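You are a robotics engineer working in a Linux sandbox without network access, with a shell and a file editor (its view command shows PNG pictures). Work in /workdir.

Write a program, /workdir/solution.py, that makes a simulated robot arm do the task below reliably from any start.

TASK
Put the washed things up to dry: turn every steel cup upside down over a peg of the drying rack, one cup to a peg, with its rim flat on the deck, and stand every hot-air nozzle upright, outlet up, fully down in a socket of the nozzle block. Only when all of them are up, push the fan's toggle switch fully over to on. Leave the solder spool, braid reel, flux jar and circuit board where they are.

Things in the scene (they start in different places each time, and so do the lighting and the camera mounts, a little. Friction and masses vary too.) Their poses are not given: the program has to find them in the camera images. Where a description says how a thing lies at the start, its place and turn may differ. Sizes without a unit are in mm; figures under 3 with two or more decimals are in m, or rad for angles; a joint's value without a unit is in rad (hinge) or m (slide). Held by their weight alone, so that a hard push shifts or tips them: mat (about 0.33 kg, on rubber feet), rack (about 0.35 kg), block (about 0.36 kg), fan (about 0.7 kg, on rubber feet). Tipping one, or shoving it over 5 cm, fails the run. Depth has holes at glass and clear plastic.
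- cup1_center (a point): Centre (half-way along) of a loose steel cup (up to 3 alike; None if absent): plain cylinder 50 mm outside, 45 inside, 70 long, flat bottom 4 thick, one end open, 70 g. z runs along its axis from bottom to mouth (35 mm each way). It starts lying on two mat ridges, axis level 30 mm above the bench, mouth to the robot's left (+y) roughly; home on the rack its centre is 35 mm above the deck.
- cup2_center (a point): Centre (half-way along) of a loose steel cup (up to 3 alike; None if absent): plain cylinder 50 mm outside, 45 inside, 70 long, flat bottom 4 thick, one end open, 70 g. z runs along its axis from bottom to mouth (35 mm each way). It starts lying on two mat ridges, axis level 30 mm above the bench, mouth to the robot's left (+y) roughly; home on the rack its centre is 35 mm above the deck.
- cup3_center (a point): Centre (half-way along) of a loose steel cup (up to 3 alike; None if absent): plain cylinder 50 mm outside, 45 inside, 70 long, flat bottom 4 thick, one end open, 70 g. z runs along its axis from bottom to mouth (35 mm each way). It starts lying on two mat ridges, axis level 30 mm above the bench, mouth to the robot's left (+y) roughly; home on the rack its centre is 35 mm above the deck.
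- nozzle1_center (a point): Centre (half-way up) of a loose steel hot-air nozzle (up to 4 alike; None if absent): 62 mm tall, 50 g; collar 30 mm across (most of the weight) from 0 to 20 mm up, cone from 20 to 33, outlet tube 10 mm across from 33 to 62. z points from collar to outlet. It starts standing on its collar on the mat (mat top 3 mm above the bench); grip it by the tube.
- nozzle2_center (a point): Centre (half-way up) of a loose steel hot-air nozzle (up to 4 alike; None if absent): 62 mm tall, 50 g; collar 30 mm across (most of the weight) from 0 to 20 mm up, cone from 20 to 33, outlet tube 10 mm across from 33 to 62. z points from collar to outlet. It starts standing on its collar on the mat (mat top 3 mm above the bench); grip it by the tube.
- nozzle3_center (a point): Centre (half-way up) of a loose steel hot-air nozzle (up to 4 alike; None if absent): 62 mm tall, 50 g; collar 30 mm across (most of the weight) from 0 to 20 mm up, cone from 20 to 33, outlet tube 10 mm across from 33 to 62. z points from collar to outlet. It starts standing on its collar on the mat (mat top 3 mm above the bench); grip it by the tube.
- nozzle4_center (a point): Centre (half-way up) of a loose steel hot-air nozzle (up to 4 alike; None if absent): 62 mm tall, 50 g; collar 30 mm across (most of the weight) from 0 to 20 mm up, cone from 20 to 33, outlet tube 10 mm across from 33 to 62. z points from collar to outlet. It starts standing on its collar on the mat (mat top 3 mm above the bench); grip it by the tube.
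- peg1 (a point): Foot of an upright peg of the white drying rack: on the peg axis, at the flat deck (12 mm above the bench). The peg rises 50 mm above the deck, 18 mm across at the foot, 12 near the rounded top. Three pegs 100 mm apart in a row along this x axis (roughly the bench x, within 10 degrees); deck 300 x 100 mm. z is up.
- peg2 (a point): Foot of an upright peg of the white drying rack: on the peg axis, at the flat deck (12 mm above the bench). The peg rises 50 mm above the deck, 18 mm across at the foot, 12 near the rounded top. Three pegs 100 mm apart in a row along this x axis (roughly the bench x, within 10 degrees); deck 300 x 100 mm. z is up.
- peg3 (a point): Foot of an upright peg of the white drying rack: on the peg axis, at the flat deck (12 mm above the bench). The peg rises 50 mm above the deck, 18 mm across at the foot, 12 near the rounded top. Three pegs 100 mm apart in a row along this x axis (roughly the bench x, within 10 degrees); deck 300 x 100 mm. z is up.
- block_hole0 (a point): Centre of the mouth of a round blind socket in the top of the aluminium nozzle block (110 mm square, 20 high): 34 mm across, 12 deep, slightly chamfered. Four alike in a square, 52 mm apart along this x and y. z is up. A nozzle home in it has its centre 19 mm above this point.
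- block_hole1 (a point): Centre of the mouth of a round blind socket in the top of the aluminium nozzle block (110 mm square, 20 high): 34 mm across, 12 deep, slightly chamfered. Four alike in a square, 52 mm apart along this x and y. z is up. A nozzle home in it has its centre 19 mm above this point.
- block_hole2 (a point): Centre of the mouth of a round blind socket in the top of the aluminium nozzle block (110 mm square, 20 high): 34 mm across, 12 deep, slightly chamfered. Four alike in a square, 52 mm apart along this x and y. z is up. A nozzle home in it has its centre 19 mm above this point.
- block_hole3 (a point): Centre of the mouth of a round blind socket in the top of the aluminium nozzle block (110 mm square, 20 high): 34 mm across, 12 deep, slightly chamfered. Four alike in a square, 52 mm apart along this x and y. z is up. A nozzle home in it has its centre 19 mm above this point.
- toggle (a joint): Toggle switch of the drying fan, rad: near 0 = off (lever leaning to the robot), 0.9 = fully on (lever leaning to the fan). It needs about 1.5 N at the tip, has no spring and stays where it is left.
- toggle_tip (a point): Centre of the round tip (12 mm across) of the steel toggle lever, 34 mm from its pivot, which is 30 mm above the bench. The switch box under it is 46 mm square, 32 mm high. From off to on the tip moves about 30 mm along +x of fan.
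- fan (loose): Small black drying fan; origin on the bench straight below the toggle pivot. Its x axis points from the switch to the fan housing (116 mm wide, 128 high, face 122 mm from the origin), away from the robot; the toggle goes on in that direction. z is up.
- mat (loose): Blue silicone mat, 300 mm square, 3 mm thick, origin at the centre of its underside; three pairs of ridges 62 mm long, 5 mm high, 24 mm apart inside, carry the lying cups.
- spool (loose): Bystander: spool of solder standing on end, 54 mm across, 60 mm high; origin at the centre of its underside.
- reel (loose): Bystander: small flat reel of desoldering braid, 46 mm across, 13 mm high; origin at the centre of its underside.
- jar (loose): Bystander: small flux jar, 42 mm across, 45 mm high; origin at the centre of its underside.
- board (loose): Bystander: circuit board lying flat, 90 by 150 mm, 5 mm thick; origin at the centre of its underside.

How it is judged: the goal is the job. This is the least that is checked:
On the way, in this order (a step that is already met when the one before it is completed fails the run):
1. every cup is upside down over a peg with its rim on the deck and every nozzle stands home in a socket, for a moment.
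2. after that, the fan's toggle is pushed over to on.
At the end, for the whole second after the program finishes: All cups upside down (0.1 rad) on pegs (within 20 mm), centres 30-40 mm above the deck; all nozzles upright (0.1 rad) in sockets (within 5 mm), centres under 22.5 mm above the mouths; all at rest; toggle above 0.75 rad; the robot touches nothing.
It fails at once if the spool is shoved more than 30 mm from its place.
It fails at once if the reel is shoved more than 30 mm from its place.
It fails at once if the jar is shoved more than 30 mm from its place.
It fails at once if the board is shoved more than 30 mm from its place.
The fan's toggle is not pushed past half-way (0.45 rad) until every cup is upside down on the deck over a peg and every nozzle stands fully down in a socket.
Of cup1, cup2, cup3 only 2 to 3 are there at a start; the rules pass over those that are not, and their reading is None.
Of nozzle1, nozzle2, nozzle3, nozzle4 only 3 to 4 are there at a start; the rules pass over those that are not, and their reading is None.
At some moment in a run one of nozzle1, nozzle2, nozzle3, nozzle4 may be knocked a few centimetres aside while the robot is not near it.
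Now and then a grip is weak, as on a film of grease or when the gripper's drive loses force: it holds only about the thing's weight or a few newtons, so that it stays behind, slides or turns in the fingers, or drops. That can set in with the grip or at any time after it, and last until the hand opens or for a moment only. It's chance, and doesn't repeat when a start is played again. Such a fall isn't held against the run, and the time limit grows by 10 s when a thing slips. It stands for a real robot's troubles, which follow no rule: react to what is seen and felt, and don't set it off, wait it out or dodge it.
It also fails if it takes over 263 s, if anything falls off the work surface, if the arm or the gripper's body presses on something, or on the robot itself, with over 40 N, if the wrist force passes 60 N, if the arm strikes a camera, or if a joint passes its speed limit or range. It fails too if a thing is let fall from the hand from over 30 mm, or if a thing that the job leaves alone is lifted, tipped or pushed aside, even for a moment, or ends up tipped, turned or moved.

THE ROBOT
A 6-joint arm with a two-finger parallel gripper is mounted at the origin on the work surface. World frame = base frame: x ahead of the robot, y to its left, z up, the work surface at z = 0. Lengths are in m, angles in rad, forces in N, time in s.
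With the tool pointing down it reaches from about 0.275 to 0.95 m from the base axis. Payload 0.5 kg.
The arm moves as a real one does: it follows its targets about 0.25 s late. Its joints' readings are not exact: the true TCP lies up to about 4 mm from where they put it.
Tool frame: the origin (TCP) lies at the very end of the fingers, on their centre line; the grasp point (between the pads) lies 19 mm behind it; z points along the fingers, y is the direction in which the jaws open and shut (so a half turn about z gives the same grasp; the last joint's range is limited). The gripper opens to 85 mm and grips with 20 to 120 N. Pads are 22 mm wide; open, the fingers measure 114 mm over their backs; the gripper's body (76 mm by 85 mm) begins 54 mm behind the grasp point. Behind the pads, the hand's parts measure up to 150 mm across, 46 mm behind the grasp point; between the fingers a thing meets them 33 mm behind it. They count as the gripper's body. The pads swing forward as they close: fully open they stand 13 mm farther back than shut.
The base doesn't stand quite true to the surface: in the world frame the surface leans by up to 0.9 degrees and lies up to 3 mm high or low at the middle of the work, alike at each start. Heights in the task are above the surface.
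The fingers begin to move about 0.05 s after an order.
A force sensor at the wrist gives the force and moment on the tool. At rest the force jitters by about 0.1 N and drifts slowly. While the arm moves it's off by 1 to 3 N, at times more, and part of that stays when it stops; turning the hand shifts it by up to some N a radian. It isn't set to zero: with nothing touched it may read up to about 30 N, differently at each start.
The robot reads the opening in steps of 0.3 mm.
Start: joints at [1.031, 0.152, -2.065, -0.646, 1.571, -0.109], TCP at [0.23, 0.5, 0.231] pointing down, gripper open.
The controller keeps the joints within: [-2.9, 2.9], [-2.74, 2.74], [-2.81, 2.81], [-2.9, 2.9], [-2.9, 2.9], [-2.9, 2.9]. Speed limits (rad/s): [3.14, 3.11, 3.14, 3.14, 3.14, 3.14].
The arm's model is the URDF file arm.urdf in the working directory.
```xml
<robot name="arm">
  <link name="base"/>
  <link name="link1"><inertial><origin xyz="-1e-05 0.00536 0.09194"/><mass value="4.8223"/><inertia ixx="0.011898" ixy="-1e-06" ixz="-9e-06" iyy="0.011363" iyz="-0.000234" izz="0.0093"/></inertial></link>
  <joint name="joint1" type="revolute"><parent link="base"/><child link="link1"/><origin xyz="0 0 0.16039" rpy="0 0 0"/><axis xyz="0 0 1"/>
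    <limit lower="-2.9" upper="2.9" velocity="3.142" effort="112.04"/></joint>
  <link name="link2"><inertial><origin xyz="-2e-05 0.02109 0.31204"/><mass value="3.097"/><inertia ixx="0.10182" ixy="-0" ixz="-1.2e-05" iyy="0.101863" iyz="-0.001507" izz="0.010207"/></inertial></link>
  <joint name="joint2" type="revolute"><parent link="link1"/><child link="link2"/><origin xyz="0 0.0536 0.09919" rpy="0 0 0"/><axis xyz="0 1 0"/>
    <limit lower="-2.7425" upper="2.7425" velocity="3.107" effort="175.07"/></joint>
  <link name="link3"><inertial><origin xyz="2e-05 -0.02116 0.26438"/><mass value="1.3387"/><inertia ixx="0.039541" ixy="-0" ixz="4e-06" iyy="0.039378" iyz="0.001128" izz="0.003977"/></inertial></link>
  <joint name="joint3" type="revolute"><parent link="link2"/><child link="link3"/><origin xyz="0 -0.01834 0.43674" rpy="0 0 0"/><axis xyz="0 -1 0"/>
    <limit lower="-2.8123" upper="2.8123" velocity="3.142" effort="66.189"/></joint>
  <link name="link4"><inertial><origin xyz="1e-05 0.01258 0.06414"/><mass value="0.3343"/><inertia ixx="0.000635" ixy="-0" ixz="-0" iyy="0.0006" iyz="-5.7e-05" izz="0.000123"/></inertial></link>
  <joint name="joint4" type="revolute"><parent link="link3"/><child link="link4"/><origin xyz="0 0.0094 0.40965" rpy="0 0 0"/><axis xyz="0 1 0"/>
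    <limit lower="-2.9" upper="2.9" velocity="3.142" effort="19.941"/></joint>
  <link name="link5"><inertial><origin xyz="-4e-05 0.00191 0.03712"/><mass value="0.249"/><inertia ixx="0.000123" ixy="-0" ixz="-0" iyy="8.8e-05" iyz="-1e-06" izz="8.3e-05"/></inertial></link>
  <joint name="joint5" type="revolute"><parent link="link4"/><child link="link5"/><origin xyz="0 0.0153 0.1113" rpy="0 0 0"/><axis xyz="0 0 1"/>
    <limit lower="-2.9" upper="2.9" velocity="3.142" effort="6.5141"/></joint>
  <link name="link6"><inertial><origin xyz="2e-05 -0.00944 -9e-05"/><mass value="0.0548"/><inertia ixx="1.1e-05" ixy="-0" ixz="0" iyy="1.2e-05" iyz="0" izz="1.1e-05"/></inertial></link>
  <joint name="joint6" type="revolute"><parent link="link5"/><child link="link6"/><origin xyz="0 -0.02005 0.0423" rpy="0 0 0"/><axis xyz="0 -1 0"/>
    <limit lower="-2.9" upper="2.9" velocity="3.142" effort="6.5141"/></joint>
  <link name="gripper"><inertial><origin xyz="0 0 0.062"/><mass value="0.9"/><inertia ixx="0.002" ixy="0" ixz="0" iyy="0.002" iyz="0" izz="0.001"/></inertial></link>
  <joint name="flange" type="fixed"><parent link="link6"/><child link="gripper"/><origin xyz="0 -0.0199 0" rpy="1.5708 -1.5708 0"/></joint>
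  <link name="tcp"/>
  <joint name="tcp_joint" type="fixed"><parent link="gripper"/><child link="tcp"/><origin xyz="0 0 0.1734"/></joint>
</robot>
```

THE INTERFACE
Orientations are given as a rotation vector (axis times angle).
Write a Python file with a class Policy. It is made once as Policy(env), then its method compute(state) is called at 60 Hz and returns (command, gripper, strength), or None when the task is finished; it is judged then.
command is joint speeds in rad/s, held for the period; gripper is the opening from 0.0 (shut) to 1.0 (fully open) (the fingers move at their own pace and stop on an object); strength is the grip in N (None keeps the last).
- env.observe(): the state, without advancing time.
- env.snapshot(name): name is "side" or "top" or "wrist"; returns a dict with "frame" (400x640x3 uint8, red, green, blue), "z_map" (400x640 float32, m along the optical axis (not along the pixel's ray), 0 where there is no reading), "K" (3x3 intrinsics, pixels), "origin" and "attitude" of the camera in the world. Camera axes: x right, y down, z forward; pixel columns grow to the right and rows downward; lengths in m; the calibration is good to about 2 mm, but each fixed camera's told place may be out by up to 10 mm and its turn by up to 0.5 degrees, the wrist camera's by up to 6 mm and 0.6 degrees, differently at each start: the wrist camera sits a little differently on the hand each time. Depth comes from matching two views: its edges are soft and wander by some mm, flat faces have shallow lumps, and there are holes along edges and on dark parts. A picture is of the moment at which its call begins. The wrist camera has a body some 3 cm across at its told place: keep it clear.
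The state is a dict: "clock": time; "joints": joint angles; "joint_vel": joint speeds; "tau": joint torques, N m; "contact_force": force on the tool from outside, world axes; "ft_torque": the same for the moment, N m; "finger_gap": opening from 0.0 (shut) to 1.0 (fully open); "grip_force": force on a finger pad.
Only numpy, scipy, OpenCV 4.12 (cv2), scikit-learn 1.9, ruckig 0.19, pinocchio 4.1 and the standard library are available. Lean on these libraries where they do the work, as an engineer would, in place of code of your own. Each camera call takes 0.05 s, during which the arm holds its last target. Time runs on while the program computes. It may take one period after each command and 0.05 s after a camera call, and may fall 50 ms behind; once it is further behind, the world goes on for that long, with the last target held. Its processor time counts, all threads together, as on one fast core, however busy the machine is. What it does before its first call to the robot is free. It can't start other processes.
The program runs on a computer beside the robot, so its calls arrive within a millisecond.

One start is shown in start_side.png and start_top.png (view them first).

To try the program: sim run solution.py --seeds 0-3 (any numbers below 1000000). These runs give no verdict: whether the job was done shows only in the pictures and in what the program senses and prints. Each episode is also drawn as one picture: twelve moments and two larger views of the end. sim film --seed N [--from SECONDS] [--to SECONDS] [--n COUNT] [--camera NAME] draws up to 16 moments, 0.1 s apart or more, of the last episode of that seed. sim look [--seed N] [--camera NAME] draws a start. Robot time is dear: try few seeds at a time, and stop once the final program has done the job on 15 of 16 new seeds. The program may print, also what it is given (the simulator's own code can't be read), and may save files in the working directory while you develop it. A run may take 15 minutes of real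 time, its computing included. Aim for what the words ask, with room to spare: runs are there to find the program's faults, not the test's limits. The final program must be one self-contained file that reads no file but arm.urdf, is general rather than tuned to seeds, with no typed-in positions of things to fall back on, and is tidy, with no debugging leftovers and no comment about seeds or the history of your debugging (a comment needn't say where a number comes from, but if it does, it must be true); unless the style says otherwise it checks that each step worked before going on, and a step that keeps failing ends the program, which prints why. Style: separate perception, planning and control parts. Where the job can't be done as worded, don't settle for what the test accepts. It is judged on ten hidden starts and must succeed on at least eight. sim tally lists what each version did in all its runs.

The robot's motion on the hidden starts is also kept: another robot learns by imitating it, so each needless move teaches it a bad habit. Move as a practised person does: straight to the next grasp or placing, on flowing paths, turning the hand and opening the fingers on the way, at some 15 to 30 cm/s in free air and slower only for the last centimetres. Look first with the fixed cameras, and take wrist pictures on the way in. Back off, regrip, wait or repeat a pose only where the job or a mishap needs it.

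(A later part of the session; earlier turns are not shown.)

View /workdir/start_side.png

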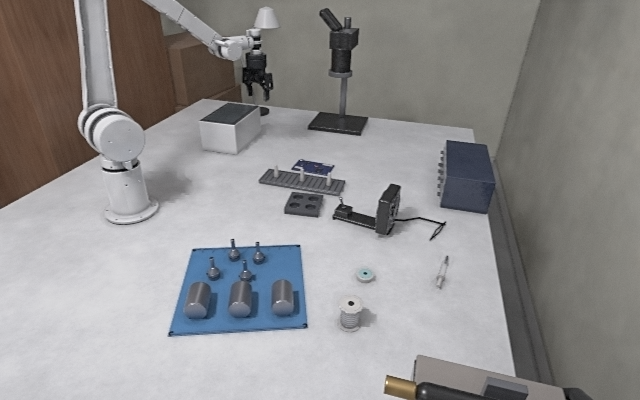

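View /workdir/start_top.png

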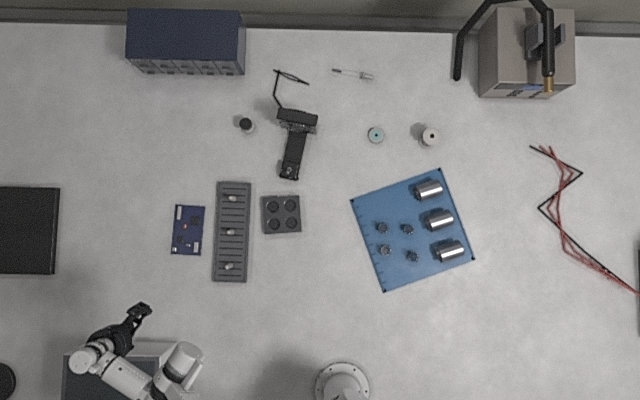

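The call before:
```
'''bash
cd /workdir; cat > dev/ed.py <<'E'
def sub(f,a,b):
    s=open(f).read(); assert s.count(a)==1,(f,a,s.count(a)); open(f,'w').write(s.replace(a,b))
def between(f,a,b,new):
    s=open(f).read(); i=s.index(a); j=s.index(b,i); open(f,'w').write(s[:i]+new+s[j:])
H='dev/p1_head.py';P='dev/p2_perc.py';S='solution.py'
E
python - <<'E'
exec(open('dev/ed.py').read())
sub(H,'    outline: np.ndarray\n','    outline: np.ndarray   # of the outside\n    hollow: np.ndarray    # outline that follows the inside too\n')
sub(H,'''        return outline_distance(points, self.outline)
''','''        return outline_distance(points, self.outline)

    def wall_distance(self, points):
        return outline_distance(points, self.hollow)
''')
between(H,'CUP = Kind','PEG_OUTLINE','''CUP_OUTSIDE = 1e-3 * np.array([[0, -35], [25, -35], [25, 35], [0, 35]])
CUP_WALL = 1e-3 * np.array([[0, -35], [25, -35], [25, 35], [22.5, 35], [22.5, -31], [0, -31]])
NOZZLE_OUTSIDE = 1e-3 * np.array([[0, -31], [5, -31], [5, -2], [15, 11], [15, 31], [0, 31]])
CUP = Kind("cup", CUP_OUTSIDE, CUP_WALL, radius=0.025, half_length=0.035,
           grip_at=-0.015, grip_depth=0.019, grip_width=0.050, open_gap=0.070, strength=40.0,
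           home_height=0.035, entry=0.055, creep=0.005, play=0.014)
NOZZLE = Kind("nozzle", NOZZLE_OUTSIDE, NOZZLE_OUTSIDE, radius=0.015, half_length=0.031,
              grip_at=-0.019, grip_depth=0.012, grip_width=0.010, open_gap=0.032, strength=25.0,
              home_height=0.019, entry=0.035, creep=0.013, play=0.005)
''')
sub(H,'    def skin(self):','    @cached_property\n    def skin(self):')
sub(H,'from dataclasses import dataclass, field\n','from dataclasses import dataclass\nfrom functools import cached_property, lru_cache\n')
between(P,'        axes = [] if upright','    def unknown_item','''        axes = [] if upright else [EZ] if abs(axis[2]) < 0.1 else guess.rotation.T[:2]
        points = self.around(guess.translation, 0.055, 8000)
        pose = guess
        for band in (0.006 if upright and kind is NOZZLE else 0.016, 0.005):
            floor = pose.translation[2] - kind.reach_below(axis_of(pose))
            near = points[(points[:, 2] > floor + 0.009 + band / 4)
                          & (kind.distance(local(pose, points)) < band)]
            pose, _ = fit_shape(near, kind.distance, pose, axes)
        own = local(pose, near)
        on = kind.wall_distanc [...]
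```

```text
data/g0_1121.pkl [array([0.347, 0.876, 0.017]), array([ 0.33 , -0.839,  0.033])]
  cup [-0.68  0.68 -1.97 -0.59  2.21 -2.29] [ 0.7   0.79 -1.63 -0.45  0.87 -0.99] 2.05 top 0.278 0.128 T 3.6 3.2 [0.038 0.006 0.005 0.007]
  cup [-0.61  0.79 -1.74 -0.52  2.25 -2.21] [ 0.8   0.68 -1.82 -0.46  0.92 -0.87] 2.05 top 0.108 0.129 T 2.9 3.3 [0.023 0.005 0.005 0.006]
  nozzle [-0.08  0.49 -2.36 -1.27  1.57 -1.39] [ 0.31  0.48 -2.32 -1.24  1.57 -1.  ] 0.17 top 0.121 0.108 T 2.1 1.9 [0.019 0.005 0.001 0.007]
  nozzle [-0.32  0.48 -2.37 -1.28  1.57 -1.36] [ 0.28  0.54 -2.2  -1.16  1.57 -0.77] 0.21 top 0.111 0.109 T 1.9 2.3 [0.016 0.004 0.001 0.002]
  nozzle [-0.26  0.68 -1.89 -1.    1.57 -1.31] [ 0.2   0.46 -2.37 -1.27  1.57 -0.84] 0.18 top 0.111 0.11 T 2.1 2.4 [0.012 0.004 0.001 0.002]
data/g1_1123.pkl [array([ 0.334, -0.82 ,  0.033])]
  cup [-0.72  0.61 -2.12 -0.87  2.02 -2.18] [ 0.71  0.77 -1.91 -0.8   0.55 -1.21] 2.05 top 0.278 0.133 T 3.7 3.1 [0.014 0.005 0.007 0.006]
  cup [-0.71  0.76 -1.79 -0.51  2.23 -2.26] [ 0.55  0.85 -1.46 -0.26  0.92 -0.86] 2.04 top 0.111 0.13 T 2.8 3.1 [0.028 0.004 0.005 0.007]
  nozzle [-0.18  0.56 -2.17 -1.16  1.57 -1.23] [ 0.28  0.44 -2.43 -1.3   1.57 -0.76] 0.17 top 0.121 0.108 T 2.1 2.2 [0.013 0.005 0.002 0.002]
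  nozzle [-0.27  0.51 -2.3  -1.24  1.57 -1.05] [ 0.25  0.49 -2.31 -1.23  1.57 -0.54] 0.17 top 0.111 0.108 T 1.8 2.2 [0.015 0.004 0.002 0.002]
  nozzle [-0.3   0.57 -2.14 -1.14  1.57 -1.09] [ 0.17  0.42 -2.48 -1.34  1.57 -0.62] 0.16 top 0.111 0.109 T 1.9 2.3 [0.013 0.003 0.001 0.001]
data/g2_1120.pkl [array([ 0.313, -0.821,  0.017])]
  cup [-0.35  0.95 -1.27  0.04  1.98 -2.69] [ 0.64  0.8  -2.01 -1.38  0.8  -1.77] 2.01 top 0.278 0.126 T 3.7 2.7 [0.027 0.006 0.004 0.002]
  cup [-0.46  0.86 -1.44 -0.01  1.91 -2.78] [ 0.73  0.8  -2.28 -1.81  0.83 -2.  ] 2.05 top 0.107 0.131 T 2.5 2.9 [0.019 0.004 0.004 0.007]
  cup [-0.58  0.78 -1.6  -0.06  1.83  0.27] [ 0.88  0.74 -2.47 -1.81  0.8   1.33] 2.02 top 0.108 0.13 T 2.8 3.1 [0.022 0.004 0.004 0.007]
  nozzle [-0.33  0.47 -2.4  -1.3   1.57  0.45] [ 0.26  0.46 -2.39 -1.28  1.57  1.04] 0.23 top 0.121 0.109 T 2.2 2.2 [0.015 0.005 0.001 0.002]
  nozzle [-0.2   0.6  -2.06 -1.1   1.57  0.58] [ 0.22  0.5  -2.27 -1.21  1.57  1.01] 0.18 top 0.111 0.108 T 1.8 2.2 [0.012 0.004 0.001 0.002]
  nozzle [-0.31  0.56 -2.18 -1.16  1.57  0.74] [ 0.15  0.43 -2.45 -1.32  1.57  1.2 ] 0.21 top 0.111 0.108 T 1.8 2.2 [0.019 0.004 0.001 0.001]
data/g3_1118.pkl [array([ 0.328, -0.824,  0.033])]
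  cup [-0.77  0.59 -2.08 -0.47  2.08 -2.56] [ 0.82  0.67 -1.96 -0.79  0.83 -1.17] 2.11 top 0.278 0.132 T 3.6 3.2 [0.029 0.006 0.005 0.008]
  cup [-0.58  0.82 -1.62 -0.33  2.18 -2.38] [ 0.63  0.84 -1.41 -0.02  1.11 -0.52] 2.17 top 0.108 0.133 T 2.9 3.2 [0.023 0.004 0.006 0.01 ]
  nozzle [-0.19  0.52 -2.26 -1.21  1.57 -0.98] [ 0.22  0.5  -2.29 -1.22  1.57 -0.57] 0.14 top 0.121 0.108 T 2.3 2.0 [0.012 0.006 0.001 0.002]
  nozzle [-0.34  0.45 -2.46 -1.34  1.57 -1.13] [ 0.19  0.55 -2.16 -1.14  1.57 -0.59] 0.18 top 0.111 0.109 T 1.7 2.2 [0.015 0.003 0.001 0.002]
  nozzle [-0.32  0.51 -2.29 -1.23  1.57 -1.1 ] [ 0.12  0.48 -2.34 -1.24  1.57 -0.67] 0.15 top 0.111 0.108 T 1.8 2.0 [0.011 0.003 0.001 0.001]
  nozzle [-0.27  0.64 -1.98 -1.05  1.57 -1.05] [ 0.1   0.53 -2.2  -1.17  1.57 -0.69] 0.13 top 0.111 0.108 T 1.7 2.1 [0.014 0.003 0.001 0.002]
data/g4_1651.pkl []
  cup [-0.99  0.74 -1.73 -0.24  2.03 -2.62] [ 0.69  0.62 -2.01 -0.67  0.87 -1.  ] 2.14 top 0.28 0.133 T 4.2 3.6 [0.016 0.005 0.005 0.01 ]
  cup [-0.89  0.84 -1.52 -0.18  2.09 -2.53] [ 0.58  0.76 -1.65 -0.34  0.94 -0.82] 2.12 top 0.109 0.131 T 3.3 3.6 [0.021 0.005 0.004 0.008]
  nozzle [-0.44  0.59 -2.1  -1.12  1.57 -1.49] [ 0.19  0.51 -2.27 -1.2   1.57 -0.86] 0.23 top 0.121 0.11 T 2.6 2.5 [0.013 0.005 0.001 0.002]
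  nozzle [-0.46  0.66 -1.94 -1.03  1.57 -1.24] [ 0.17  0.56 -2.14 -1.13  1.57 -0.62] 0.21 top 0.111 0.11 T 2.2 2.6 [0.013 0.004 0.001 0.002]
  nozzle [-0.66  0.52 -2.27 -1.22  1.57 -1.45] [ 0.09  0.49 -2.31 -1.23  1.57 -0.7 ] 0.25 top 0.111 0.11 T 2.4 2.6 [0.013 0.004 0.001 0.002]
data/g5_1654.pkl [array([ 0.315, -0.836,  0.033])]
  cup [-0.9   0.76 -1.65 -0.13  1.92 -2.77] [ 0.6   0.65 -2.24 -1.24  0.79 -1.46] 2.1 top 0.279 0.132 T 4.1 3.2 [0.025 0.005 0.005 0.009]
  cup [-0.78  0.84 -1.51 -0.09  2.   -2.67] [ 0.48  0.7  -1.8  -0.5   0.89 -0.94] 2.14 top 0.108 0.13 T 2.8 3.1 [0.019 0.004 0.004 0.006]
  nozzle [-0.39  0.55 -2.2  -1.18  1.57 -1.43] [ 0.09  0.56 -2.14 -1.13  1.57 -0.96] 0.19 top 0.121 0.108 T 2.1 2.2 [0.013 0.005 0.001 0.002]
  nozzle [-0.56  0.45 -2.47 -1.35  1.57 -1.61] [ 0.09  0.5  -2.28 -1.21  1.57 -0.96] 0.24 top 0.111 0.109 T 2.0 2.3 [0.012 0.004 0.001 0.002]
  nozzle [-0.43  0.7  -1.85 -0.98  1.57 -1.47] [-0.01  0.55 -2.16 -1.14  1.57 -1.06] 0.18 top 0.111 0.109 T 2.1 2.3 [0.012 0.004 0.001 0.002]
  nozzle [-0.66  0.5  -2.31 -1.24  1.57 -1.71] [-0.01  0.5  -2.29 -1.22  1.57 -1.06] 0.25 top 0.111 0.109 T 2.0 2.4 [0.012 0.004 0.001 0.002]
data/g6_1657.pkl [array([0.342, 0.876, 0.017]), array([ 0.327, -0.837,  0.033])]
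  cup [-0.94  0.59 -2.13 -0.61  2.17 -2.39] [ 0.76  0.56 -2.   -0.39  1.03 -0.64] 2.14 top 0.278 0.128 T 3.8 3.2 [0.028 0.007 0.008 0.004]
  cup [-0.77  0.83 -1.66 -0.48  2.25 -2.21] [ 0.59  0.77 -1.71 -0.6   0.84 -1.12] 2.03 top 0.109 0.132 T 3.1 3.4 [0.026 0.004 0.004 0.01 ]
  nozzle [-0.28  0.55 -2.2  -1.18  1.57 -1.59] [ 0.31  0.46 -2.37 -1.27  1.57 -1.  ] 0.23 top 0.121 0.109 T 2.2 2.4 [0.015 0.005 0.001 0.002]
  nozzle [-0.31  0.46 -2.42 -1.31  1.57 -1.62] [ 0.27  0.51 -2.25 -1.19  1.57 -1.04] 0.23 top 0.111 0.109 T 1.8 2.3 [0.015 0.004 0.001 0.002]
  nozzle [-0.28  0.61 -2.04 -1.09  1.57 -1.59] [ 0.2   0.44 -2.43 -1.3   1.57 -1.11] 0.2 top 0.111 0.109 T 2.0 2.3 [0.014 0.003 0.001 0.002]
  nozzle [-0.42  0.71 -1.83 -0.97  1.57 -1.73] [ 0.17  0.49 -2.31 -1.23  1.57 -1.14] 0.24 top 0.111 0.11 T 2.3 2.7 [0.012 0.003 0.001 0.002]
data/g7_1660.pkl [array([0.345, 0.876, 0.017])]
  cup [-0.84  0.6  -2.09 -0.78  1.97 -2.31] [ 0.73  0.65 -2.24 -0.97  0.56 -1.17] 2.1 top 0.279 0.13 T 3.9 3.0 [0.023 0.005 0.005 0.003]
  cup [-0.81  0.76 -1.75 -0.4   2.17 -2.38] [ 0.49  0.68 -1.75 -0.27  1.03 -0.64] 2.11 top 0.111 0.13 T 2.8 3.1 [0.033 0.004 0.003 0.005]
  nozzle [-0.31  0.53 -2.24 -1.2   1.57 -1.09] [ 0.03  0.51 -2.26 -1.2   1.57 -0.75] 0.13 top 0.121 0.108 T 2.0 1.9 [0.014 0.005 0.002 0.002]
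  nozzle [-0.35  0.66 -1.94 -1.03  1.57 -1.14] [ 0.02  0.57 -2.13 -1.12  1.57 -0.77] 0.14 top 0.111 0.108 T 1.7 2.1 [0.012 0.004 0.001 0.002]
  nozzle [-0.49  0.55 -2.19 -1.17  1.57 -1.28] [-0.07  0.5  -2.29 -1.22  1.57 -0.85] 0.16 top 0.111 0.108 T 1.8 2.1 [0.012 0.003 0.001 0.002]
  nozzle [-0.43  0.73 -1.78 -0.94  1.57 -1.21] [-0.07  0.55 -2.15 -1.14  1.57 -0.86] 0.14 top 0.111 0.108 T 1.9 2.2 [0.013 0.004 0.001 0.002]
```

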